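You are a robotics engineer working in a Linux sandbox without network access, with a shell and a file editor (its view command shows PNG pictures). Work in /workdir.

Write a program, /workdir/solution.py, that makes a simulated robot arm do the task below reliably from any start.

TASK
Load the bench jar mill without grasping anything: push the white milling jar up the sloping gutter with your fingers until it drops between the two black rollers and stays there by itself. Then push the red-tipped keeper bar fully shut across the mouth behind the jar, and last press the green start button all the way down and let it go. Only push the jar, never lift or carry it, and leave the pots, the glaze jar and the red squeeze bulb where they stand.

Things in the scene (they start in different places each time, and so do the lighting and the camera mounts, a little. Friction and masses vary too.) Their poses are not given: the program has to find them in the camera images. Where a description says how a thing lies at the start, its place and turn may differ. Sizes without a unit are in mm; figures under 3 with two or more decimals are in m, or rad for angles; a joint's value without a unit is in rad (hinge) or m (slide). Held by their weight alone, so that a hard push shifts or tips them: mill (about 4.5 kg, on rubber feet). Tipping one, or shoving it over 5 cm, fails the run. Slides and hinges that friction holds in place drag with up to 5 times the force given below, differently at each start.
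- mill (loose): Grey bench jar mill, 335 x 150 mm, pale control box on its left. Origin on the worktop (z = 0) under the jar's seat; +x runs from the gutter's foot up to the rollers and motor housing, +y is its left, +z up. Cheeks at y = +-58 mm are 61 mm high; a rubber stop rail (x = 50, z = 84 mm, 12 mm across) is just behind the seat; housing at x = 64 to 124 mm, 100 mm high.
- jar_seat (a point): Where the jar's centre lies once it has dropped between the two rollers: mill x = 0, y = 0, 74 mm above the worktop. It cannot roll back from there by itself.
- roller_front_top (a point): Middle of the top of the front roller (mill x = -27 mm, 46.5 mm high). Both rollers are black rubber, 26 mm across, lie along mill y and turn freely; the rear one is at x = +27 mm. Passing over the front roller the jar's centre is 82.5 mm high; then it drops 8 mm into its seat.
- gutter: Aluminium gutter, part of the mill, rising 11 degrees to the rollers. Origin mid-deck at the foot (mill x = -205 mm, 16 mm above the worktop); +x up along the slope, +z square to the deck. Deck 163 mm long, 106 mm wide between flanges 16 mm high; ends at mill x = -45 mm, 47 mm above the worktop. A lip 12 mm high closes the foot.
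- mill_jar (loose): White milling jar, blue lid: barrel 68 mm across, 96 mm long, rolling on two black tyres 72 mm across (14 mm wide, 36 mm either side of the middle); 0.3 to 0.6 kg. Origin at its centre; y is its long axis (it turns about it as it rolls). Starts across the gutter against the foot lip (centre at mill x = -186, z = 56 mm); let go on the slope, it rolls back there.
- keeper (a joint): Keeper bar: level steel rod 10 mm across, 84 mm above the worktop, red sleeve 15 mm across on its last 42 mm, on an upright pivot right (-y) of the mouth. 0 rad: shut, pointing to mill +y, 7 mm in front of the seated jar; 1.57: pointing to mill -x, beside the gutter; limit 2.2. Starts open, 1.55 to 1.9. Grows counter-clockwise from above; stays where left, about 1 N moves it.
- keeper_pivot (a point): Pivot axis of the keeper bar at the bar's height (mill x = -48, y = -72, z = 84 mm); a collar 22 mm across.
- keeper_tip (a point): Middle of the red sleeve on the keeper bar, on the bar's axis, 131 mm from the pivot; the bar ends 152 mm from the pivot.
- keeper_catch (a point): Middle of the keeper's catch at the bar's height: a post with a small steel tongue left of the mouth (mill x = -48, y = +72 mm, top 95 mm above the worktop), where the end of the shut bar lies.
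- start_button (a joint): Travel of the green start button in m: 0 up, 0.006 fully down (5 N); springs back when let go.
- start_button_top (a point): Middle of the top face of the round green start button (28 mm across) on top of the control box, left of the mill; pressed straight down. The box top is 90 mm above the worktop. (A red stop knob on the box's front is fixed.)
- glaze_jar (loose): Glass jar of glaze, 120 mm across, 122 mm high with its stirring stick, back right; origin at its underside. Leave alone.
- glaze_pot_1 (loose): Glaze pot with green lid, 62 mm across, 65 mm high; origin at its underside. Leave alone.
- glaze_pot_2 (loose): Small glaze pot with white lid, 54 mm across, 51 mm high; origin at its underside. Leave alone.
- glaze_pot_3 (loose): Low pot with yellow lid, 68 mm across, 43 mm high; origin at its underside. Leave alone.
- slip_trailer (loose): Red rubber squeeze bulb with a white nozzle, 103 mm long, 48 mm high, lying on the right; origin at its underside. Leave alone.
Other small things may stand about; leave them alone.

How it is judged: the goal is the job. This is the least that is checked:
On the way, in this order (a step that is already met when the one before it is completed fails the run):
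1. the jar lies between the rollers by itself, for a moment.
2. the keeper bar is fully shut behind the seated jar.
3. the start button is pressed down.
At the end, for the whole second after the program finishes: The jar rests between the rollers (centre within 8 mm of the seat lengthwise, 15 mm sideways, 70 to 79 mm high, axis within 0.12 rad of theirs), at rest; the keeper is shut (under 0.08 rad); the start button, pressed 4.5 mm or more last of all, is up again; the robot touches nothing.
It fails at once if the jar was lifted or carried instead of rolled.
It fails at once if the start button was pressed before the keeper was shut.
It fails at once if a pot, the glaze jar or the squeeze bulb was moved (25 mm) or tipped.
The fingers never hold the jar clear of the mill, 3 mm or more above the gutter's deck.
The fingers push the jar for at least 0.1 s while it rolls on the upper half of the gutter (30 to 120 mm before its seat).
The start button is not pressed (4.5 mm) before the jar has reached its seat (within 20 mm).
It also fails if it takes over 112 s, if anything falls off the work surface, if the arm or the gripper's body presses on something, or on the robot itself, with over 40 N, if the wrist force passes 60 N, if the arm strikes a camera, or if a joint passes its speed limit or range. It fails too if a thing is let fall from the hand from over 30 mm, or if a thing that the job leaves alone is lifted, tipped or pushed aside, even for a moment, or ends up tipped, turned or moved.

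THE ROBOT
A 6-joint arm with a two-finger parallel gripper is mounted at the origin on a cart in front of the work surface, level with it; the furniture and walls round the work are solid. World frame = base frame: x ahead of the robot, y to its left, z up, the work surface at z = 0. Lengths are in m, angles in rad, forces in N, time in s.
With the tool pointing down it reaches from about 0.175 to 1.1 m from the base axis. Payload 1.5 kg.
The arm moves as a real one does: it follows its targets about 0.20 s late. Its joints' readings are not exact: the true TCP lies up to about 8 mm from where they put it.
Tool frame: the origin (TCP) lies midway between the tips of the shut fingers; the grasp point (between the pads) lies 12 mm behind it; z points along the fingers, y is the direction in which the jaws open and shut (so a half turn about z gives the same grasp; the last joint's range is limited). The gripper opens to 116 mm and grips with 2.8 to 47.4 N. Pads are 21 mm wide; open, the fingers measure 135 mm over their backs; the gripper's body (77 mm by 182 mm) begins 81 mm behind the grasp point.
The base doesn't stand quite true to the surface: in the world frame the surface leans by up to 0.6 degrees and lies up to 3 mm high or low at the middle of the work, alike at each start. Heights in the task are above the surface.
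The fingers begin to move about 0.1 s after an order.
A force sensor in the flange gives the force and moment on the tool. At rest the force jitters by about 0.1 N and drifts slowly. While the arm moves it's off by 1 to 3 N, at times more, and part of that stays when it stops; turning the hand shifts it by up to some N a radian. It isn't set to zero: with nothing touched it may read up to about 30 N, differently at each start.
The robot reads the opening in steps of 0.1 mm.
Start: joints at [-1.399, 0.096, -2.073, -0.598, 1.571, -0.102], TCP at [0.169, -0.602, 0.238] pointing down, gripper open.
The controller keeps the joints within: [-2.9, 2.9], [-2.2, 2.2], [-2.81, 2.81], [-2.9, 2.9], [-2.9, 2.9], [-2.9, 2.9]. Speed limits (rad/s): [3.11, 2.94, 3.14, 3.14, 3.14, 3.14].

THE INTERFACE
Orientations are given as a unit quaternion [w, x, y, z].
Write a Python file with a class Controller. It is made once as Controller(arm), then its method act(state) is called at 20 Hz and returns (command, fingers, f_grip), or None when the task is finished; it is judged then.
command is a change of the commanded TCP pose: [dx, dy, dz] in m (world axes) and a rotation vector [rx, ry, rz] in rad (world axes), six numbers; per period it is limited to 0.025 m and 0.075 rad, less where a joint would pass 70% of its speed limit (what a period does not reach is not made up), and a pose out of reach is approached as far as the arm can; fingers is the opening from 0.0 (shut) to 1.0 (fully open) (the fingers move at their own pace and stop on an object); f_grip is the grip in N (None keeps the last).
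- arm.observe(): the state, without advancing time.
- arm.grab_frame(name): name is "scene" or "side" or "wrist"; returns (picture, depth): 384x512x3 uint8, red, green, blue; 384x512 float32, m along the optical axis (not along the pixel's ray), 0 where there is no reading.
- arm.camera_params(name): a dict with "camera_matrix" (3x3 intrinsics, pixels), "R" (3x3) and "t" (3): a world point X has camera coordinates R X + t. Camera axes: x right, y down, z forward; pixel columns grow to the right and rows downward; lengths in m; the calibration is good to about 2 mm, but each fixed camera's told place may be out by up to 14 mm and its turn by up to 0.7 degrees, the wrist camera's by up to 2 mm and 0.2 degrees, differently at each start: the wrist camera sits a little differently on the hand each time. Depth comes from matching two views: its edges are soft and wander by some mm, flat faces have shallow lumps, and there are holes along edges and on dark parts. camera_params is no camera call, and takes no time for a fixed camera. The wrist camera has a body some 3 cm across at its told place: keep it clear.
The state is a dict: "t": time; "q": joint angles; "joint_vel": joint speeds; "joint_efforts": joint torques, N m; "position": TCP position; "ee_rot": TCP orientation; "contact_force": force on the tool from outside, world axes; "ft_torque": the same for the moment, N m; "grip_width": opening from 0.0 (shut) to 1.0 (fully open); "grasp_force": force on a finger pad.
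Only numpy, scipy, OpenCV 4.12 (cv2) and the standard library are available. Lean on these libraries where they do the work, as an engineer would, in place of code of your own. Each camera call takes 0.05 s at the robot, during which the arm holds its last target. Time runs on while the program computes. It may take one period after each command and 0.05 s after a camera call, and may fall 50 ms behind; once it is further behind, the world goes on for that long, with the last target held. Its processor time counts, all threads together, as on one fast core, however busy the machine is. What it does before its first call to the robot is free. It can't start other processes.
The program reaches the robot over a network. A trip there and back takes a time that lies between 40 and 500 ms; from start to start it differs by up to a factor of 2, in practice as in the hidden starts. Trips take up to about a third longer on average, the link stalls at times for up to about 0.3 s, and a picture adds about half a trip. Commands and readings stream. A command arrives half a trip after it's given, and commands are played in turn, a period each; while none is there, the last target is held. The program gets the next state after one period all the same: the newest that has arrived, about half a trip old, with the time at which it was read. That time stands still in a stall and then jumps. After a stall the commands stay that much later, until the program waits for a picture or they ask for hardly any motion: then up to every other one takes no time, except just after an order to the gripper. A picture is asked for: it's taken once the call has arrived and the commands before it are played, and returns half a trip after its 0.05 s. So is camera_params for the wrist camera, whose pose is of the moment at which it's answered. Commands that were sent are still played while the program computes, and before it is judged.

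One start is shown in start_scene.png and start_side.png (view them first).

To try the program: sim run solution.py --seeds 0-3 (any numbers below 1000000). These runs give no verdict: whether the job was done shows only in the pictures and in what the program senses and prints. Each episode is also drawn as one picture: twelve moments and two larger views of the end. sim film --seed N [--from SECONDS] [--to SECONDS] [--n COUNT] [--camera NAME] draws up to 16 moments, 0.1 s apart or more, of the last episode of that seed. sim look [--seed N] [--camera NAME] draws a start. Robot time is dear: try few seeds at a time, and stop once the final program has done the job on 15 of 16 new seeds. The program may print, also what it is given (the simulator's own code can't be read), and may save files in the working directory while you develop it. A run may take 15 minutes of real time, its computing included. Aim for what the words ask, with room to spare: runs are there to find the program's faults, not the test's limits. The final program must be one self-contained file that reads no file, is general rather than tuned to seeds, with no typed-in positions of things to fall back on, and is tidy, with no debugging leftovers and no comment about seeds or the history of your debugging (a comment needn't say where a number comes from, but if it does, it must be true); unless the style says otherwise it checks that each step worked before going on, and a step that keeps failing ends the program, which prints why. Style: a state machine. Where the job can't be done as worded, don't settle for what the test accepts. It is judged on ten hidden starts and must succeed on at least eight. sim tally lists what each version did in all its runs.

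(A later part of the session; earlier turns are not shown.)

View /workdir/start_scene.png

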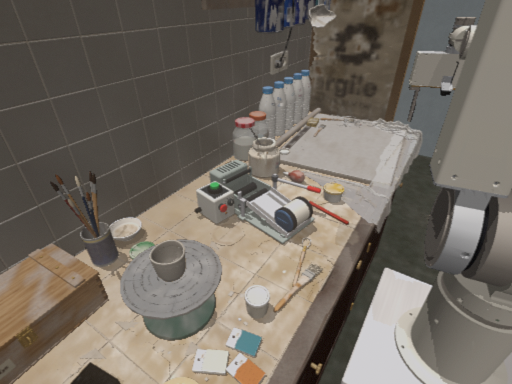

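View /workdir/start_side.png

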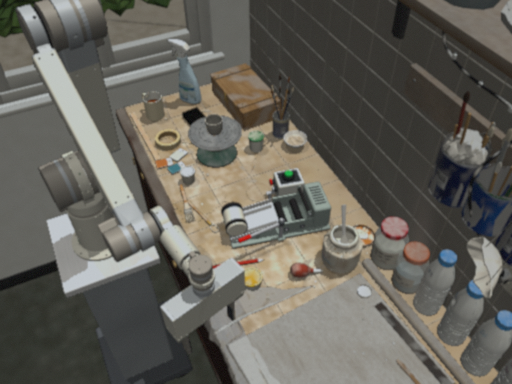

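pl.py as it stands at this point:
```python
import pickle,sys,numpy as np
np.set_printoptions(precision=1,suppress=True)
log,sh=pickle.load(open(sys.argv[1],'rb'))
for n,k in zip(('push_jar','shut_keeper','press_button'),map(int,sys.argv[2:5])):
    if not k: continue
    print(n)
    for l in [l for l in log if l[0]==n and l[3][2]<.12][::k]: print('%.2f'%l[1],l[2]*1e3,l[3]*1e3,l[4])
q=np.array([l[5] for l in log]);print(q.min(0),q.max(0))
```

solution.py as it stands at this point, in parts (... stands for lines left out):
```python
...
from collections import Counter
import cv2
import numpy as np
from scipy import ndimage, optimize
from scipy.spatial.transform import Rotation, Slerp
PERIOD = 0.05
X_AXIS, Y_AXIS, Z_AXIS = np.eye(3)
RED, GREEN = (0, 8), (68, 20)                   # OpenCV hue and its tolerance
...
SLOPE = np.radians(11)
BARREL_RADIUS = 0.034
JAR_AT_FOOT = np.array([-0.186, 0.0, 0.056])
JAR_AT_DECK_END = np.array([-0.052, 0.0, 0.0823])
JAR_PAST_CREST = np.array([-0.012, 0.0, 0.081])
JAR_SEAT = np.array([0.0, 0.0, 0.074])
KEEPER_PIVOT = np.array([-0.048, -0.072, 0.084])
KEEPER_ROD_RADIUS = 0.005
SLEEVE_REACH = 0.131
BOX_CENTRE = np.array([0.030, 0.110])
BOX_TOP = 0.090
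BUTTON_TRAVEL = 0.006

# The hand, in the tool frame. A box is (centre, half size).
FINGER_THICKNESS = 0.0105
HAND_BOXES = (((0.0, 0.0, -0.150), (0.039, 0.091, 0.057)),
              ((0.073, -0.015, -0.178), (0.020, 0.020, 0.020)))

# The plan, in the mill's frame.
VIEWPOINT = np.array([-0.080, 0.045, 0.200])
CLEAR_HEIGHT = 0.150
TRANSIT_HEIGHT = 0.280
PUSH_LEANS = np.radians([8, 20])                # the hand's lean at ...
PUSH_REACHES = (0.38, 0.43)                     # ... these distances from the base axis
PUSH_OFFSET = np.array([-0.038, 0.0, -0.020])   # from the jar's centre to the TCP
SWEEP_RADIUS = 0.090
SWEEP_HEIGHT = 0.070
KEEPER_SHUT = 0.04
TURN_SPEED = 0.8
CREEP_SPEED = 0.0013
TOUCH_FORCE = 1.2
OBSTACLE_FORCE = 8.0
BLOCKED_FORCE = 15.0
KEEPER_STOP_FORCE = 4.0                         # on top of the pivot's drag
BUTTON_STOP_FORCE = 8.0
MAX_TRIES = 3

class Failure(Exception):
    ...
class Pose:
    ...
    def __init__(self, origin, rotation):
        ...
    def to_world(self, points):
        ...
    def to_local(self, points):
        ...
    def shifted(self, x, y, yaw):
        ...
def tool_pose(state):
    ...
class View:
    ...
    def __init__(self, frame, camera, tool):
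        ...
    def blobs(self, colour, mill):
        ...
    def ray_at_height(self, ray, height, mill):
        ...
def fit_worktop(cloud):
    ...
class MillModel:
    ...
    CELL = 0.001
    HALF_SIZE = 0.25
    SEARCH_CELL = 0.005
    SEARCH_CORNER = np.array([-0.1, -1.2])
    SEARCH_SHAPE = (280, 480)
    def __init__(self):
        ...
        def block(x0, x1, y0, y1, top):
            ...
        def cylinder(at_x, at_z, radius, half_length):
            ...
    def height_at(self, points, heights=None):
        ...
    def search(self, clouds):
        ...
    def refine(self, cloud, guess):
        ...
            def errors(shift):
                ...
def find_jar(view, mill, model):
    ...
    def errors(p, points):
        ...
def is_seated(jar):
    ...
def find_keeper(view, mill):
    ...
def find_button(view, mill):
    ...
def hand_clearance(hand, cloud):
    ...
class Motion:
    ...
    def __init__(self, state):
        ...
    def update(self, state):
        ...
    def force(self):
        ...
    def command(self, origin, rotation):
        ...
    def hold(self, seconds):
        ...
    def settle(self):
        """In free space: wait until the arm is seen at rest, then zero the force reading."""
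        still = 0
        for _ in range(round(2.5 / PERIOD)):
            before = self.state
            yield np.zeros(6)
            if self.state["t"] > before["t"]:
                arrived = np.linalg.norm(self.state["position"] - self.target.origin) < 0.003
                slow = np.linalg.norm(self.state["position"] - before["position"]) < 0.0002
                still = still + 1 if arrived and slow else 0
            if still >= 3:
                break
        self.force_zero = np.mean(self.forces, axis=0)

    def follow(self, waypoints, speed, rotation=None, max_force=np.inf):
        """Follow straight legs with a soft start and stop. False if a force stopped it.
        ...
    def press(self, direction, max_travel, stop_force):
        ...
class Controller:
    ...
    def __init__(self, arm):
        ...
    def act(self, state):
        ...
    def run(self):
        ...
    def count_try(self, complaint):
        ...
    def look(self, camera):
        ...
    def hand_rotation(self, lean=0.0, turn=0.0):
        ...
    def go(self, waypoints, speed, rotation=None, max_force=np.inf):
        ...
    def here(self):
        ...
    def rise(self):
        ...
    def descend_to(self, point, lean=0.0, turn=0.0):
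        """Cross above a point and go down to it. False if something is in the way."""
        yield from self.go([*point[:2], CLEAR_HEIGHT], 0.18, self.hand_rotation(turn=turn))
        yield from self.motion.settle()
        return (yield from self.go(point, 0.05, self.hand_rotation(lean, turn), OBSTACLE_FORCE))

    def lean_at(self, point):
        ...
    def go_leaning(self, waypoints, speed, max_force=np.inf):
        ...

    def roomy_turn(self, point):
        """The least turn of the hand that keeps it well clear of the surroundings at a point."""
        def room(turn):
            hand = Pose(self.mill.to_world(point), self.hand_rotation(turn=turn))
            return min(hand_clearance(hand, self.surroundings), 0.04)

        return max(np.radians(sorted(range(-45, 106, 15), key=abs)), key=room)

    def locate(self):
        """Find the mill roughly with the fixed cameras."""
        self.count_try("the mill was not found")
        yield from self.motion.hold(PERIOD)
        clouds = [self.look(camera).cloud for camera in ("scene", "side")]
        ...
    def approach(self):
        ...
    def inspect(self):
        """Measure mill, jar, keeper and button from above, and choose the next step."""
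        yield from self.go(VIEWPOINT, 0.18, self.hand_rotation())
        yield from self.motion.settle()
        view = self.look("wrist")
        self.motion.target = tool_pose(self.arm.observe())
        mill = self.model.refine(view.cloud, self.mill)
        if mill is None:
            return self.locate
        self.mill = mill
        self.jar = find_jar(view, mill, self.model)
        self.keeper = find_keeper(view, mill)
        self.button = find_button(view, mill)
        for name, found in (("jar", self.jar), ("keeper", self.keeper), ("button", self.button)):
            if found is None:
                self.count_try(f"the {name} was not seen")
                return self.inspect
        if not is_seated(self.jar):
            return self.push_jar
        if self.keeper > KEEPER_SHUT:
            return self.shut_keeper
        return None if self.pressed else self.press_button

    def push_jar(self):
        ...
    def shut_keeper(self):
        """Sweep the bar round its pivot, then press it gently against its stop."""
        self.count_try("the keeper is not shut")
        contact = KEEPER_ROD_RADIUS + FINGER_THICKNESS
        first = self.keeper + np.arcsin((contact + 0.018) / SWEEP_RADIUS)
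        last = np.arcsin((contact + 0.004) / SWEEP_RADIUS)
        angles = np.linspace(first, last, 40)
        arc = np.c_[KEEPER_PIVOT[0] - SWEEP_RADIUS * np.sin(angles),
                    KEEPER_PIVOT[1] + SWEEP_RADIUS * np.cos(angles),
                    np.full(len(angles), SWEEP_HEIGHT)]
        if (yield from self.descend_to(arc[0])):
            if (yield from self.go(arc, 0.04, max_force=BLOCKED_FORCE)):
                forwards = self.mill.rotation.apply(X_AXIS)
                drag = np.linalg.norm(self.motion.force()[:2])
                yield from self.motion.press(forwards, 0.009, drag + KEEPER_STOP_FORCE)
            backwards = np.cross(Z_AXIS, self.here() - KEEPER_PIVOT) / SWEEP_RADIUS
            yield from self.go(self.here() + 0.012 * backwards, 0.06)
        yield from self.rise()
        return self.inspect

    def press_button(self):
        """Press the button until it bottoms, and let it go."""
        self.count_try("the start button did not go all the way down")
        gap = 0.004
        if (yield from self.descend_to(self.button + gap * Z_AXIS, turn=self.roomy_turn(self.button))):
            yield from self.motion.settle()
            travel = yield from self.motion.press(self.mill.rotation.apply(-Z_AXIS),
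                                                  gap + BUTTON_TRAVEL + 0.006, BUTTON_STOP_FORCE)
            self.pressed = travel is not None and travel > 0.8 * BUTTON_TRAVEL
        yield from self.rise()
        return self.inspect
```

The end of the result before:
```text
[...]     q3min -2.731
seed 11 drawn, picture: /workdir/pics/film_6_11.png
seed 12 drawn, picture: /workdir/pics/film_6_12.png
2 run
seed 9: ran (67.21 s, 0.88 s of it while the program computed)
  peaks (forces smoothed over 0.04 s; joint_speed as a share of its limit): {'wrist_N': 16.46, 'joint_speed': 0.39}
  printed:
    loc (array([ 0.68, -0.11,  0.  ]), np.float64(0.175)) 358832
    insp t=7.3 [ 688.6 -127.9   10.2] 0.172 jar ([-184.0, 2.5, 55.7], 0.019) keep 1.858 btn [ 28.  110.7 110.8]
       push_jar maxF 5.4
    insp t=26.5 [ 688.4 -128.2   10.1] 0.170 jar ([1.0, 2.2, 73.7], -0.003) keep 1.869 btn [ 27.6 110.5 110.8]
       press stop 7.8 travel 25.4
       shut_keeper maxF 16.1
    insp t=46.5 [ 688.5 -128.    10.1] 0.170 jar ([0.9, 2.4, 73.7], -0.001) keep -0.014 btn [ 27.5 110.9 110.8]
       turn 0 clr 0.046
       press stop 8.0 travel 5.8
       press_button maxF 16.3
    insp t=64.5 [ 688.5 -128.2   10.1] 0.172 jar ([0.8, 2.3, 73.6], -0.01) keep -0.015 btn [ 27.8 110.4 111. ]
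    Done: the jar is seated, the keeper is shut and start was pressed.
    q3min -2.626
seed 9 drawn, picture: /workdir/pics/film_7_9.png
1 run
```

```bash
cd /workdir; python3 pl.py data/r_353802.pkl 5 0 0; python3 pl.py data/r_358832.pkl 8 8 0; sim film --seed 9 --from 29 --to 34 --n 4 --camera side; cat > t3.py <<'E'
from solution import *
import pickle
np.set_printoptions(precision=3,suppress=True)
log,sh=pickle.load(open('data/r_365338.pkl','rb'))
m=MillModel();V=[View(s[2],s[3],tool_pose(s[4])) for s in sh]
g=m.refine(V[2].cloud,m.search([v.cloud for v in V[:2]]));b=g.to_world(find_button(V[2],g));print(b)
for v in V[:3]:
  c=v.cloud[v.cloud[:,2]>.1]
  for t in(-45,-15,0,15,45,90):
    h=Pose(b,g.rotation*Rotation.from_euler('xz',[np.pi,np.radians(t-90)]));p=h.to_local(c)
    gaps=np.min([np.linalg.norm(np.maximum(abs(p-ce)-ha,0),axis=1) for ce,ha in HAND_BOXES],0);o=np.argsort(gaps)
    print(t,gaps[o[[0,5,50]]],c[o[5]])
E
python3 t3.py
```

View /workdir/pics/film_6_12.png

```text
push_jar
12.02 [-241.     2.3   88. ] [-240.6    0.8  118.1] [-0.5  0.   0.7]
12.25 [-241.     2.3   75.7] [-240.4    0.3  106.5] [-0.9 -0.4  0. ]
12.52 [-241.     2.3   63.3] [-240.3   -0.4   93.3] [-1.5 -0.7 -0.1]
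12.77 [-241.     2.3   50.9] [-240.3   -0.5   81. ] [-0.8 -0.4 -0.2]
13.01 [-241.     2.3   39.3] [-240.3   -0.5   69. ] [-1.7 -0.5  0.6]
13.28 [-241.     2.3   36. ] [-240.3   -0.5   55.9] [-1.7 -0.6  0.7]
13.53 [-239.2    2.3   36. ] [-240.9   -0.6   44.2] [-1.8 -1.   0.5]
13.77 [-232.6    2.3   36. ] [-241.2   -0.    37. ] [-1.9 -0.2 -0.4]
14.02 [-225.7    2.3   36. ] [-240.7    1.7   36.3] [-1.5 -0.   0.4]
14.25 [-218.8    2.3   37. ] [-239.1    1.8   35.2] [-2.2 -0.1 -0.1]
14.53 [-212.     2.3   38.4] [-229.1    2.2   35.6] [-1.7 -0.8  0. ]
14.75 [-205.2    2.3   39.7] [-223.4    2.3   35.7] [-4.7  0.7 -1.3]
15.02 [-198.3    2.3   41. ] [-215.1    2.7   37.8] [-5.5 -0.4  0.9]
15.24 [-191.5    2.3   42.4] [-208.8    3.    39. ] [-6.3 -0.2  0.2]
15.51 [-184.7    2.3   43.7] [-201.5    3.3   40.4] [-6.3 -0.8  0. ]
15.78 [-177.8    2.3   45.1] [-194.1    2.8   41.8] [-5.7 -0.9  0.3]
16.02 [-171.     2.3   46.4] [-188.     2.    41.9] [-5.7 -0.1  0.7]
16.27 [-164.2    2.3   47.7] [-180.4    1.9   44.5] [-5.5 -0.7 -0.2]
16.49 [-157.3    2.3   49.1] [-174.4    2.1   45.7] [-6. -1. -0.]
16.76 [-150.5    2.3   50.4] [-167.1    2.2   47.1] [-6.7 -0.2  0.1]
17.02 [-143.7    2.3   51.8] [-159.9    2.2   48.6] [-5.8 -0.8  0.4]
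17.27 [-136.8    2.3   53.1] [-153.3    2.2   49.9] [-6.2 -0.6 -0.1]
17.52 [-130.     2.3   54.5] [-146.2    2.2   51.2] [-5.  -0.2  0.1]
17.77 [-123.2    2.3   55.8] [-139.6    2.2   52.5] [-5.7 -0.4  0.8]
18.02 [-116.3    2.3   57.1] [-132.8    2.2   53.9] [-5.6 -0.6 -0.1]
18.26 [-109.5    2.3   58.5] [-126.1    2.2   55.2] [-5.7 -0.2 -0.2]
18.51 [-102.7    2.3   59.8] [-119.3    2.2   56.5] [-6.5 -0.5  0.1]
18.76 [-95.8   2.3  61.2] [-112.5    2.2   57.9] [-6.2  0.3  1. ]
19.02 [-89.    2.3  62.3] [-105.2    2.2   59.3] [-6.5 -0.1  0.2]
19.26 [-82.    2.3  62. ] [-98.8   2.2  60.5] [-6.  -0.4  0.4]
19.52 [-75.1   2.3  61.8] [-91.5   2.2  62. ] [-6.3 -0.6  0.6]
19.76 [-68.1   2.3  61.6] [-83.6   2.3  64.6] [-2.6 -0.6 -1.1]
20.02 [-61.1   2.3  61.4] [-76.9   2.3  63.6] [-2.8 -0.3 -0.7]
20.26 [-54.2   2.3  61.1] [-71.    2.2  61.9] [-2.6  0.   0. ]
20.52 [-50.1   2.3  61. ] [-63.9   2.2  61.5] [-2.8 -0.5 -0.4]
20.75 [-50.    2.3  61. ] [-57.4   2.2  61.2] [-2.7 -0.5 -1.1]
21.02 [-50.    2.3  61. ] [-51.3   2.2  61.1] [-3.  -0.6 -0.5]
21.26 [-50.    2.3  61. ] [-50.2   2.2  61. ] [-2.5 -0.2 -0.4]
22.36 [-53.2   2.3  61. ] [-50.    2.3  61. ] [-0.4 -0.2  0.1]
22.61 [-61.2   2.3  61. ] [-50.    2.2  61. ] [-0.5  0.   0.3]
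22.85 [-62.    2.3  61.6] [-50.    2.2  61. ] [-0.   0.2  0.2]
23.08 [-62.    2.3  78.9] [-57.9   1.6  58.4] [ 0.8 -0.4 -0.1]
23.36 [-62.    2.3 108.5] [-61.5   1.2  60.6] [ 0.3 -0.2 -0.4]
23.57 [-62.    2.3 137.5] [-61.1   1.2  68.8] [ 0.3 -0.3 -1. ]
23.85 [-62.    2.3 149.9] [-60.9   1.2  97.8] [-0.5  0.1 -0.3]
[-1.4 -0.3 -2.8 -2.   1.5 -0.1] [-0.   0.5 -2.  -0.4  1.6  1.8]
push_jar
12.22 [-241.     2.5   83.1] [-241.     2.2  117.8] [-0.1 -0.8  0.1]
12.62 [-241.     2.5   63.3] [-241.     2.2   98. ] [0.  0.9 0.4]
13.02 [-241.     2.5   43.5] [-241.     2.2   78.2] [ 0.1 -0.3  1.2]
13.42 [-241.     2.5   36. ] [-241.     2.2   58.4] [-0.8  0.2  1.4]
13.81 [-234.     2.5   36. ] [-241.6    2.4   39.8] [-0.5 -0.1  1.6]
14.21 [-222.9    2.5   36.2] [-241.4    2.8   35.8] [-0.6 -0.3  1.3]
14.57 [-212.     2.5   38.4] [-230.9    1.5   37. ] [-0.3  0.1  1.3]
15.00 [-201.1    2.5   40.5] [-219.9    2.7   36.6] [-3.4  0.4  2.9]
15.43 [-190.1    2.5   42.6] [-208.2    2.8   38.1] [-3.6  0.2  2. ]
15.80 [-179.2    2.5   44.8] [-198.4    2.7   40.1] [-4.1 -0.2  2.5]
16.17 [-168.3    2.5   46.9] [-187.9    2.4   43. ] [-4.   0.5  2. ]
16.62 [-157.3    2.5   49.1] [-175.6    2.4   45.5] [-3.9  0.3  1.9]
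17.01 [-146.4    2.5   51.2] [-164.8    2.3   48. ] [-4.  -0.5  1.9]
17.39 [-135.5    2.5   53.4] [-154.1    2.1   50.8] [-4.3 -0.2  2.2]
17.82 [-124.5    2.5   55.5] [-143.3    2.2   52.5] [-4.5 -0.1  2.1]
18.21 [-113.6    2.5   57.7] [-132.8    2.4   53.9] [-4.3 -0.3  2.6]
18.59 [-102.7    2.5   59.8] [-122.3    2.4   56. ] [-3.6  0.3  2.6]
19.01 [-91.7   2.5  62. ] [-110.9    2.4   58.2] [-4.5  0.2  2.3]
19.42 [-80.6   2.5  62. ] [-99.8   2.4  60.4] [-3.5  0.1  2.4]
19.79 [-69.5   2.5  61.6] [-89.3   2.4  62.3] [-2.6  0.3  2. ]
20.22 [-58.4   2.5  61.3] [-77.5   2.4  62. ] [-0.8 -0.1  1.6]
20.61 [-50.1   2.5  61. ] [-66.7   2.4  61.6] [-0.2  0.   1.2]
21.02 [-50.    2.5  61. ] [-55.5   2.4  61.2] [-0.5 -0.4  1. ]
21.41 [-50.    2.5  61. ] [-50.2   2.4  61. ] [-0.8  0.3  1.3]
22.92 [-58.8   2.5  61. ] [-50.    2.4  61. ] [-0.1  0.4  0.3]
23.32 [-62.    2.5  62.9] [-50.    2.4  61. ] [-0.3  0.2 -0.1]
23.72 [-62.    2.5 102.5] [-61.    3.9  59.4] [ 0.4 -0.2  0. ]
24.12 [-62.    2.5 145.7] [-61.7   2.2  74.9] [-0.8 -0.2 -0.4]
shut_keeper
31.38 [-118.  -128.6   87. ] [-117.7 -128.9  119.5] [ 0.  -0.5  0.4]
31.76 [-118.  -128.6   70.8] [-117.9 -128.7  101.1] [-0.2  0.3  0.1]
32.18 [-119.6 -126.5   70. ] [-118.  -128.6   80.5] [0.3 0.4 0.1]
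32.59 [-127.8 -113.6   70. ] [-118.  -128.6   70.2] [ 0.4 -0.5  0.3]
32.99 [-133.8  -99.    70. ] [-124.1 -123.5   66.4] [ 0.4 -0.6  0.3]
33.38 [-137.2  -83.5   70. ] [-129.9 -111.5   70.1] [ 0.6 -3.7 -1.4]
33.79 [-137.9  -67.6   70. ] [-134.6  -94.7   70.3] [ 1.9 -4.1 -0.1]
34.19 [-135.7  -51.9   70. ] [-137.3  -79.1   70.3] [ 2.4 -4.4  0.3]
34.58 [-130.8  -36.8   70. ] [-137.6  -63.4   69.9] [ 1.8 -4.8  0.3]
34.99 [-123.3  -22.7   70. ] [-134.6  -47.4   69.8] [ 0.7 -5.1  0.1]
35.36 [-113.5  -10.3   70. ] [-129.6  -33.8   69.7] [-0.3 -4.   0.1]
35.74 [-101.6    0.3   70. ] [-122.6  -20.2   69.9] [-0.2 -4.7 -0. ]
36.17 [-88.1   8.6  70. ] [-111.8   -7.    70.3] [-2.1 -1.7  0.4]
36.45 [-73.3  14.3  70. ] [-102.4   -0.5   70.1] [-3.  -3.2 -0.1]
36.97 [-67.4  15.9  70. ] [-86.4   9.1  70. ] [-2.  -3.3  0.6]
37.39 [-66.9  15.9  70. ] [-72.4  14.6  69.8] [-2.1 -2.5  0.8]
37.79 [-66.4  15.9  70. ] [-67.5  15.9  69.9] [-2.1 -2.3  0.2]
38.18 [-65.9  15.9  70. ] [-66.8  15.9  69.9] [-2.1 -2.1  0.3]
38.57 [-65.4  15.9  70. ] [-66.3  15.9  69.9] [-2.6 -1.5  0.5]
38.98 [-64.8  15.9  70. ] [-65.8  16.   69.9] [-2.8 -1.   0.5]
39.37 [-64.3  15.9  70. ] [-65.3  16.   69.8] [-2.5 -0.7  0.5]
39.76 [-63.8  15.9  70. ] [-64.7  16.   69.8] [-2.8  0.2  0.4]
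40.17 [-63.3  15.9  70. ] [-64.2  16.   69.9] [-2.6  0.3  0.8]
40.58 [-62.8  15.9  70. ] [-63.7  16.   69.8] [-3.   1.6  0.9]
41.00 [-62.2  15.9  70. ] [-63.2  16.   69.8] [-3.   1.7  0.7]
41.38 [-61.7  15.9  70. ] [-62.7  15.9  69.8] [-3.   1.6  0.5]
41.78 [-61.2  15.9  70. ] [-62.1  15.9  69.8] [-3.2  1.9 -0. ]
42.18 [-60.7  15.9  70. ] [-61.6  15.9  69.8] [-3.3  2.  -0. ]
42.59 [-60.2  15.9  70. ] [-61.1  15.9  69.9] [-3.7  2.  -0.2]
43.00 [-59.6  15.9  70. ] [-61.   15.9  69.7] [-7.3  3.1  3.4]
43.39 [-65.4  15.1  70. ] [-60.9  15.9  69.7] [-10.3   4.1   6.2]
43.76 [-71.2  14.3  70.6] [-60.8  15.9  69.6] [-12.5   4.    8.8]
44.17 [-71.2  14.3 104.3] [-63.9  16.   69.7] [ 0.3 -0.7 -0.3]
44.60 [-71.2  14.3 145.8] [-70.2  13.9  78. ] [ 0.6 -0.7 -0.6]
[-1.4 -0.2 -2.6 -1.8  1.6 -0.1] [-0.1  0.5 -2.  -0.5  1.8  1.3]
picture: /workdir/pics/part_1_9.png
[0.714 0.016 0.121]
-45 [0.046 0.047 0.049] [ 0.842 -0.031  0.306]
-15 [0.03  0.032 0.034] [0.841 0.01  0.308]
0 [0.033 0.035 0.037] [0.843 0.037 0.219]
15 [0.036 0.037 0.039] [ 0.841 -0.001  0.313]
45 [0.033 0.034 0.036] [0.843 0.032 0.226]
90 [0.034 0.034 0.036] [0.842 0.027 0.319]
-45 [0.034 0.036 0.039] [ 0.83  -0.031  0.261]
-15 [0.018 0.019 0.023] [0.83  0.016 0.227]
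0 [0.019 0.021 0.024] [0.83  0.038 0.225]
15 [0.021 0.023 0.026] [ 0.829 -0.013  0.227]
45 [0.019 0.021 0.024] [0.829 0.036 0.296]
90 [0.019 0.02  0.025] [0.828 0.029 0.301]
-45 [0.    0.    0.052] [ 0.709 -0.027  0.262]
-15 [0.    0.    0.036] [0.716 0.    0.225]
0 [0.    0.    0.035] [0.716 0.    0.225]
15 [0.    0.    0.033] [ 0.648 -0.022  0.27 ]
45 [0.    0.    0.035] [ 0.648 -0.022  0.27 ]
90 [0.    0.    0.056] [ 0.729 -0.024  0.253]
```

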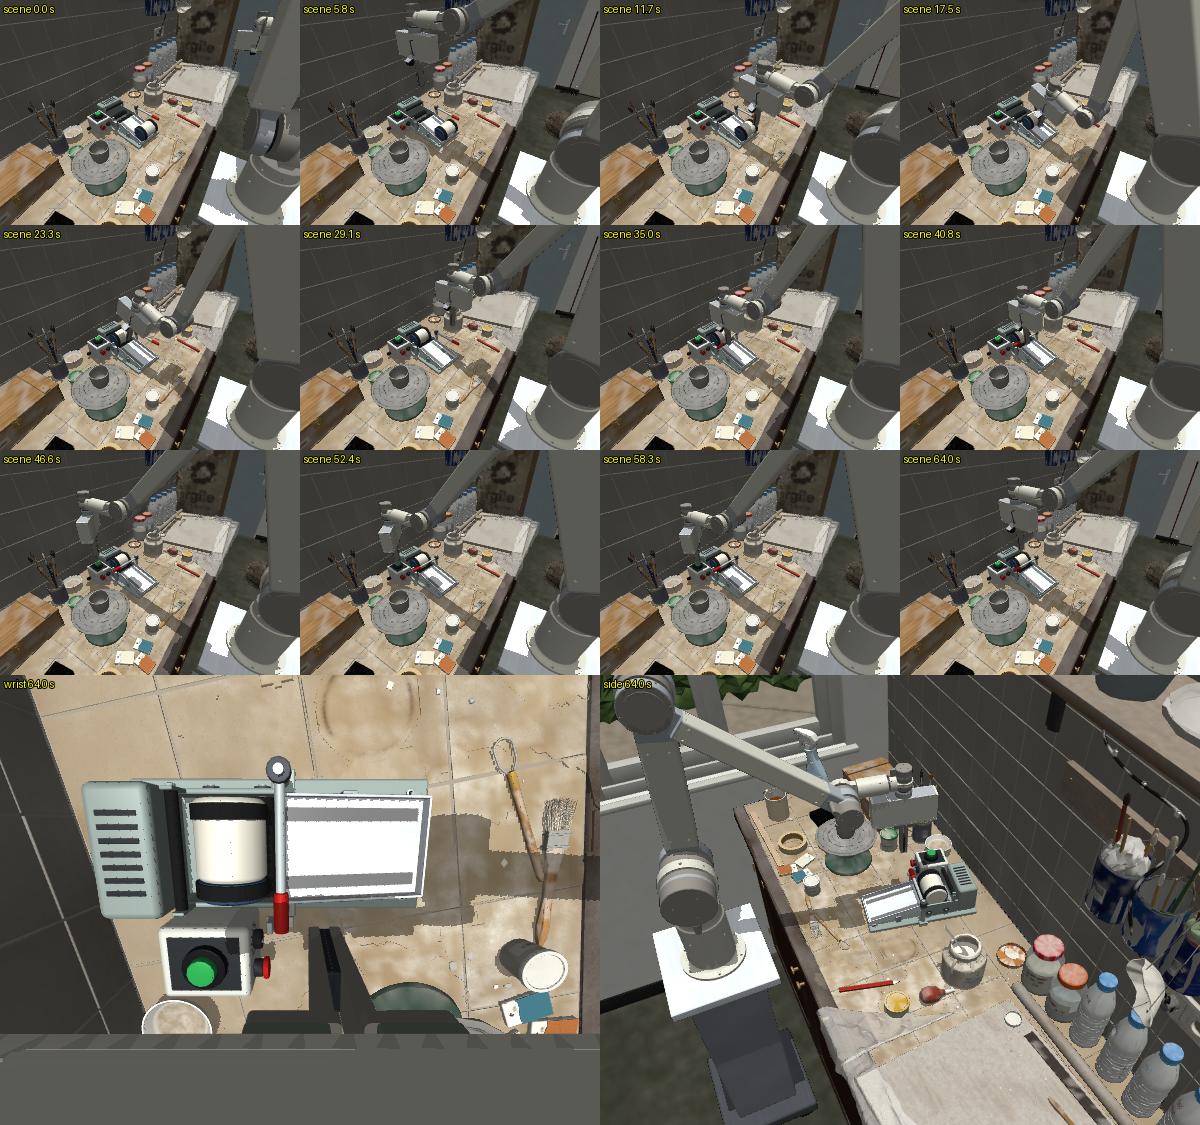

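View /workdir/pics/part_1_9.png

```bash
cd /workdir; python3 pl.py data/r_353802.pkl 0 0 4; cat > t4.py <<'E'
from solution import *
import pickle,glob,sys
np.set_printoptions(precision=3,suppress=True)
m=MillModel()
for f in sys.argv[1:]:
  log,sh=pickle.load(open(f,'rb'))
  V=[View(s[2],s[3],tool_pose(s[4])) for s in sh]
  g=m.refine(V[2].cloud,m.search([v.cloud for v in V[:2]]))
  c=np.vstack([v.cloud for v in V[:2]]);c=c[(c[:,2]>.03)&(c[:,2]<.3)&(c[:,0]>.25)&(abs(c[:,1]+.05)<.42)]
  k=np.hypot(c[:,0]-.68,c[:,1]+.39)<.1
  l=g.to_local(c);c2=c[~((abs(l[:,0]+.05)<.2)&(l[:,1]>-.14)&(l[:,1]<.16))]
  R=g.rotation*Rotation.from_euler('xz',[np.pi,-np.pi/2]);R2=g.rotation*Rotation.from_euler('xzy',[np.pi,-np.pi/2,-.35])
  print(f,'glaze top %.3f'%c[k,2].max(),'clear keeper %.3f'%min(hand_clearance(Pose(g.to_world(l[3]),R),c2) for l in log[::8] if l[0]=='shut_keeper'),'jar %.3f'%min(hand_clearance(Pose(g.to_world(l[3]),R2),c2) for l in log[::8] if l[0]=='push_jar'))
E
python3 t4.py data/r_*
```

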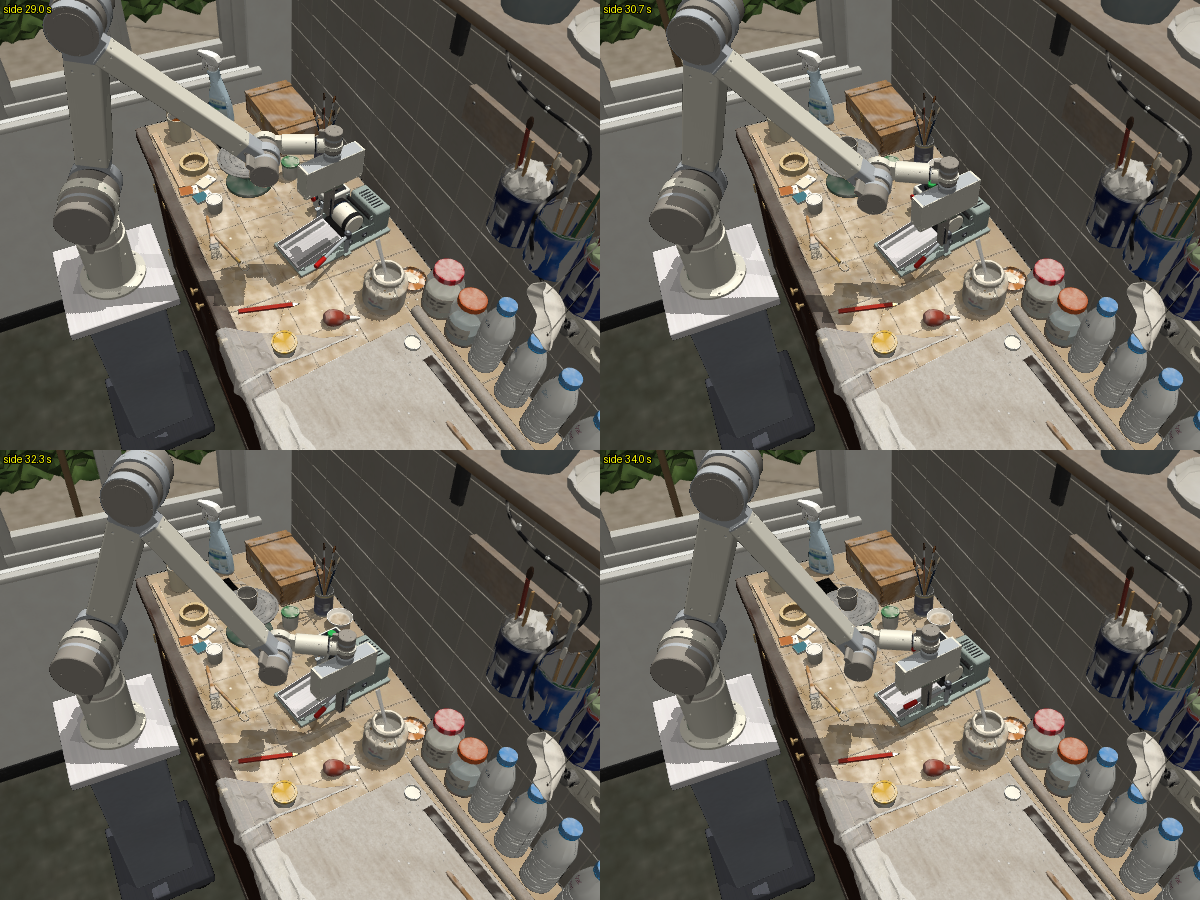

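```text
press_button
49.21 [ 27.7 110.3 115.3] [ 27.6 110.1 118.5] [0.2 0.1 0.1]
49.41 [ 27.7 110.3 115.3] [ 27.5 110.1 115.4] [-0.3 -0.2  0.1]
49.61 [ 27.7 110.3 115.2] [ 27.7 110.1 115.3] [-0.1  0.1  0.2]
49.81 [ 27.7 110.3 114.9] [ 27.5 110.1 115.1] [ 0.  -0.1 -0.2]
49.99 [ 27.7 110.3 114.7] [ 27.5 110.1 115. ] [-0.1 -0.1 -0.4]
50.20 [ 27.7 110.3 114.4] [ 27.5 110.1 114.7] [-0.1 -0.5  0.1]
50.40 [ 27.7 110.3 114.1] [ 27.4 110.1 114.5] [-0.  -0.3 -0.1]
50.60 [ 27.7 110.3 113.9] [ 27.5 110.1 114.2] [ 0.4 -0.2  0.2]
50.81 [ 27.7 110.3 113.6] [ 27.5 110.1 114. ] [-0.4 -0.2  0.2]
50.98 [ 27.7 110.3 113.4] [ 27.5 110.1 113.8] [-0.  -0.6 -0.4]
51.19 [ 27.7 110.3 113.1] [ 27.5 110.1 113.5] [-0.  -0.4  0. ]
51.40 [ 27.7 110.3 112.8] [ 27.5 110.1 113.2] [ 0.1 -0.3 -0.1]
51.60 [ 27.7 110.3 112.6] [ 27.5 110.1 113. ] [-0.3 -0.5 -0.2]
51.79 [ 27.7 110.3 112.3] [ 27.5 110.1 112.7] [ 0.  -0.4 -0.2]
52.01 [ 27.7 110.3 112.1] [ 27.5 110.1 112.5] [-1.  -0.5  0.9]
52.19 [ 27.7 110.3 111.8] [ 27.5 110.1 112.3] [-1.  -0.4  1.2]
52.37 [ 27.7 110.3 111.5] [ 27.5 110.1 112. ] [-1.1 -0.7  1.6]
52.60 [ 27.7 110.3 111.3] [ 27.5 110.1 111.7] [-1.1 -0.   1.1]
52.80 [ 27.7 110.3 111. ] [ 27.5 110.1 111.4] [-0.9 -0.5  1.5]
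53.00 [ 27.7 110.3 110.8] [ 27.5 110.1 111.2] [-1.3 -0.5  1.9]
53.21 [ 27.7 110.3 110.5] [ 27.5 110.1 110.9] [-0.9 -0.6  2.1]
53.41 [ 27.7 110.3 110.2] [ 27.5 110.1 110.6] [-1.1 -0.7  2.6]
53.58 [ 27.7 110.3 110. ] [ 27.5 110.1 110.4] [-1.3 -0.6  2.4]
53.58 [ 27.7 110.3 110. ] [ 27.5 110.1 110.4] [-1.3 -0.6  2.4]
54.00 [ 27.7 110.3 109.7] [ 27.5 110.1 109.9] [-1.5 -0.4  2.9]
54.17 [ 27.7 110.3 109.5] [ 27.5 110.1 109.8] [-1.6 -0.9  2.8]
54.41 [ 27.7 110.3 109.2] [ 27.5 110.1 109.6] [-1.6 -0.6  2.9]
54.58 [ 27.7 110.3 108.9] [ 27.5 110.1 109.4] [-1.7 -0.7  2.9]
54.81 [ 27.7 110.3 108.7] [ 27.5 110.1 109.1] [-1.5 -0.7  3.2]
54.99 [ 27.7 110.3 108.4] [ 27.5 110.1 108.8] [-1.6 -0.5  3.2]
55.20 [ 27.7 110.3 108.2] [ 27.5 110.1 108.6] [-1.5 -0.6  3.7]
55.38 [ 27.7 110.3 107.9] [ 27.5 110.1 108.4] [-1.6 -0.9  3.4]
55.61 [ 27.7 110.3 107.6] [ 27.5 110.1 108.1] [-1.5 -0.7  4.3]
55.81 [ 27.7 110.3 107.4] [ 27.5 110.1 107.8] [-1.5 -0.7  3.9]
55.97 [ 27.7 110.3 107.1] [ 27.5 110.1 107.6] [-1.6 -1.   4. ]
56.20 [ 27.7 110.3 106.9] [ 27.5 110.1 107.3] [-1.6 -0.8  4.1]
56.39 [ 27.7 110.3 106.6] [ 27.5 110.1 107. ] [-1.6 -1.   4.3]
56.59 [ 27.7 110.3 106.3] [ 27.5 110.  106.8] [-2.1  1.7  4.4]
56.79 [ 27.7 110.3 106.1] [ 27.5 110.  106.5] [-2.3  1.8  5.3]
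57.01 [ 27.7 110.3 105.8] [ 27.5 110.  106.4] [-3.8  1.5  7.2]
57.20 [ 27.7 110.3 107.6] [ 27.6 110.1 106.3] [-5.5  1.7  9.2]
57.41 [ 27.7 110.3 122.4] [ 27.6 110.1 106.2] [-7.6  1.4 11.6]
57.57 [ 27.7 110.3 142.7] [ 27.7 110.1 106.2] [-8.4  1.  13.1]
57.79 [ 27.7 110.3 149.9] [ 27.7 110.1 106.2] [-7.9  1.6 11.2]
[-1.4 -0.3 -2.8 -2.   1.5 -0.1] [-0.   0.5 -2.  -0.4  1.6  1.8]
data/r_353802.pkl glaze top 0.169 clear keeper 0.116 jar 0.056
data/r_358832.pkl glaze top 0.161 clear keeper 0.072 jar 0.091
data/r_365338.pkl glaze top 0.157 clear keeper 0.104 jar 0.096
data/r_391952.pkl glaze top 0.153 clear keeper 0.071 jar 0.093
```

```bash
cd /workdir; python3 - <<'E'
s=open('solution.py').read()
def rep(a,b):
    global s
    assert s.count(a)==1,a
    s=s.replace(a,b)
rep("TOUCH_FORCE = 1.2","TOUCH_FORCE = 0.8")
rep("forwards, 0.009,","forwards, 0.011,")
rep("FINGER_THICKNESS = 0.0105\n","FINGER_THICKNESS = 0.0105\n")
rep("TURN_SPEED = 0.8\n","LAST_JOINT_RANGE = 2.7\nTURN_SPEED = 0.8\n")
rep('''        return max(np.radians(sorted(range(-45, 106, 15), key=abs)), key=room)
''','''        turns = np.radians(sorted(range(-60, 106, 15), key=abs))
        return max(turns[abs(self.motion.state["q"][5] - turns) < LAST_JOINT_RANGE], key=room)
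''')
rep('''"""In free space: wait until the arm is seen at rest, then zero the force reading."""''','''"""Wait for the arm to rest at its target and zero the force. False if it never does."""''')
rep('''                break
        self.force_zero = np.mean(self.forces, axis=0)
''','''                self.force_zero = np.mean(self.forces, axis=0)
                return True
        return False
''')
rep("round(2.5 / PERIOD)","round(3.0 / PERIOD)")
rep('''        yield from self.motion.settle()
        return (yield from self.go(point''','''        if not (yield from self.motion.settle()):
            return False
        return (yield from self.go(point''')
rep("False if something is in the way.","False if the arm does not get there.")
rep('''        if not is_seated(self.jar):
            return self.push_jar
        if self.keeper > KEEPER_SHUT:
''','''        print(f"Jar at {np.round(1000 * self.jar[0])} mm, skew {self.jar[1]:.2f}; "
              f"keeper at {self.keeper:.2f}; button top at {1000 * self.button[2]:.0f} mm.")
        if not is_seated(self.jar):
            if self.keeper < KEEPER_OPEN:
                raise Failure("the jar is not in its seat and the keeper bars its way")
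            return self.push_jar
        if self.keeper > KEEPER_SHUT:
            self.pressed = False
''')
rep("KEEPER_SHUT = 0.04","KEEPER_OPEN = 1.4\nKEEPER_SHUT = 0.04")
rep('''        if (yield from self.descend_to(self.button + gap * Z_AXIS, turn=self.roomy_turn(self.button))):''','''        turn = self.roomy_turn(self.button)
        if (yield from self.descend_to(self.button + gap * Z_AXIS, turn=turn)):''')
rep('''            self.pressed = travel is not None and travel > 0.8 * BUTTON_TRAVEL
''','''            if travel is not None:
                print(f"The button was felt to go down {1000 * travel:.1f} mm to a hard stop.")
                self.pressed = travel > 0.75 * BUTTON_TRAVEL
''')
open('solution.py','w').write(s)
E
cat solution.py - > fault.py <<'E'

_B=Controller
class Controller(_B):
    n=0;k=0
    def push_jar(s):
        s.n+=1
        a,b=JAR_AT_DECK_END.copy(),JAR_PAST_CREST.copy()
        if s.n==1:
            JAR_AT_DECK_END[:]=JAR_AT_FOOT+.4*(a-JAR_AT_FOOT);JAR_PAST_CREST[:]=JAR_AT_FOOT+.5*(a-JAR_AT_FOOT)
        r=yield from super().push_jar()
        JAR_AT_DECK_END[:]=a;JAR_PAST_CREST[:]=b
        return r
    def shut_keeper(s):
        global FINGER_THICKNESS
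        s.k+=1;p=s.motion.press
        if s.k==1: s.motion.press=lambda *a:iter(()); FINGER_THICKNESS=.016
        r=yield from super().shut_keeper()
        s.motion.press=p;FINGER_THICKNESS=.0105
        return r
E
sim run fault.py --seeds 14; sim run solution.py --seeds 100-103
```

```text
seed 14: ran (89.78 s, 0.98 s of it while the program computed)
  peaks (forces smoothed over 0.04 s; joint_speed as a share of its limit): {'wrist_N': 16.72, 'joint_speed': 0.4}
  printed:
    Jar at [-185.   -0.   56.] mm, skew -0.00; keeper at 1.80; button top at 111 mm.
    The jar was not seen to drop in; backing down the gutter.
    Jar at [-185.    0.   56.] mm, skew -0.01; keeper at 1.80; button top at 111 mm.
    Jar at [ 1. -0. 74.] mm, skew 0.01; keeper at 1.79; button top at 111 mm.
    Jar at [ 1. -0. 74.] mm, skew 0.02; keeper at 0.11; button top at 111 mm.
    Jar at [ 1. -0. 74.] mm, skew 0.01; keeper at -0.01; button top at 111 mm.
    The button was felt to go down 6.2 mm to a hard stop.
    Jar at [ 1. -0. 74.] mm, skew 0.01; keeper at -0.01; button top at 111 mm.
    Done: the jar is seated, the keeper is shut and start was pressed.
seed 14 drawn, picture: /workdir/pics/film_8_14.png
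1 run
seed 100: ran (67.58 s, 0.87 s of it while the program computed)
  peaks (forces smoothed over 0.04 s; joint_speed as a share of its limit): {'wrist_N': 18.6, 'joint_speed': 0.43}
  printed:
    Jar at [-186.   -0.   56.] mm, skew -0.01; keeper at 1.87; button top at 112 mm.
    Jar at [ 0.  1. 74.] mm, skew -0.02; keeper at 1.86; button top at 112 mm.
    Jar at [ 0.  1. 74.] mm, skew -0.01; keeper at -0.01; button top at 112 mm.
    The button was felt to go down 6.2 mm to a hard stop.
    Jar at [ 1.  1. 74.] mm, skew -0.01; keeper at -0.01; button top at 112 mm.
    Done: the jar is seated, the keeper is shut and start was pressed.
seed 101: ran (59.93 s, 0.81 s of it while the program computed)
  peaks (forces smoothed over 0.04 s; joint_speed as a share of its limit): {'wrist_N': 15.03, 'joint_speed': 0.41}
  printed:
    Jar at [-186.    3.   57.] mm, skew -0.00; keeper at 1.67; button top at 112 mm.
    Jar at [ 0.  2. 75.] mm, skew -0.01; keeper at 1.68; button top at 112 mm.
    Jar at [ 0.  2. 75.] mm, skew -0.00; keeper at -0.01; button top at 112 mm.
    The button was felt to go down 6.2 mm to a hard stop.
    Jar at [ 0.  2. 75.] mm, skew -0.00; keeper at -0.01; button top at 112 mm.
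    Done: the jar is seated, the keeper is shut and start was pressed.
seed 102: ran (66.26 s, 0.86 s of it while the program computed)
  peaks (forces smoothed over 0.04 s; joint_speed as a share of its limit): {'wrist_N': 13.59, 'joint_speed': 0.42}
  printed:
    Jar at [-185.   -0.   56.] mm, skew -0.01; keeper at 1.74; button top at 111 mm.
    Jar at [ 1. -0. 74.] mm, skew -0.00; keeper at 1.74; button top at 111 mm.
    Jar at [ 1. -0. 74.] mm, skew 0.00; keeper at -0.01; button top at 111 mm.
    The button was felt to go down 6.2 mm to a hard stop.
    Jar at [ 1. -1. 74.] mm, skew 0.00; keeper at -0.01; button top at 111 mm.
    Done: the jar is seated, the keeper is shut and start was pressed.
seed 103: ran (64.31 s, 0.82 s of it while the program computed)
  peaks (forces smoothed over 0.04 s; joint_speed as a share of its limit): {'wrist_N': 15.6, 'joint_speed': 0.34}
  printed:
    Jar at [-186.   -2.   57.] mm, skew 0.01; keeper at 1.78; button top at 112 mm.
    Jar at [ 1. -3. 75.] mm, skew -0.01; keeper at 1.78; button top at 112 mm.
    Jar at [ 0. -3. 75.] mm, skew 0.01; keeper at -0.01; button top at 112 mm.
    The button was felt to go down 6.2 mm to a hard stop.
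    Jar at [ 1. -3. 75.] mm, skew 0.00; keeper at -0.01; button top at 112 mm.
    Done: the jar is seated, the keeper is shut and start was pressed.
seed 100 drawn, picture: /workdir/pics/film_12_100.png
seed 101 drawn, picture: /workdir/pics/film_12_101.png
seed 102 drawn, picture: /workdir/pics/film_12_102.png
seed 103 drawn, picture: /workdir/pics/film_12_103.png
4 run
```

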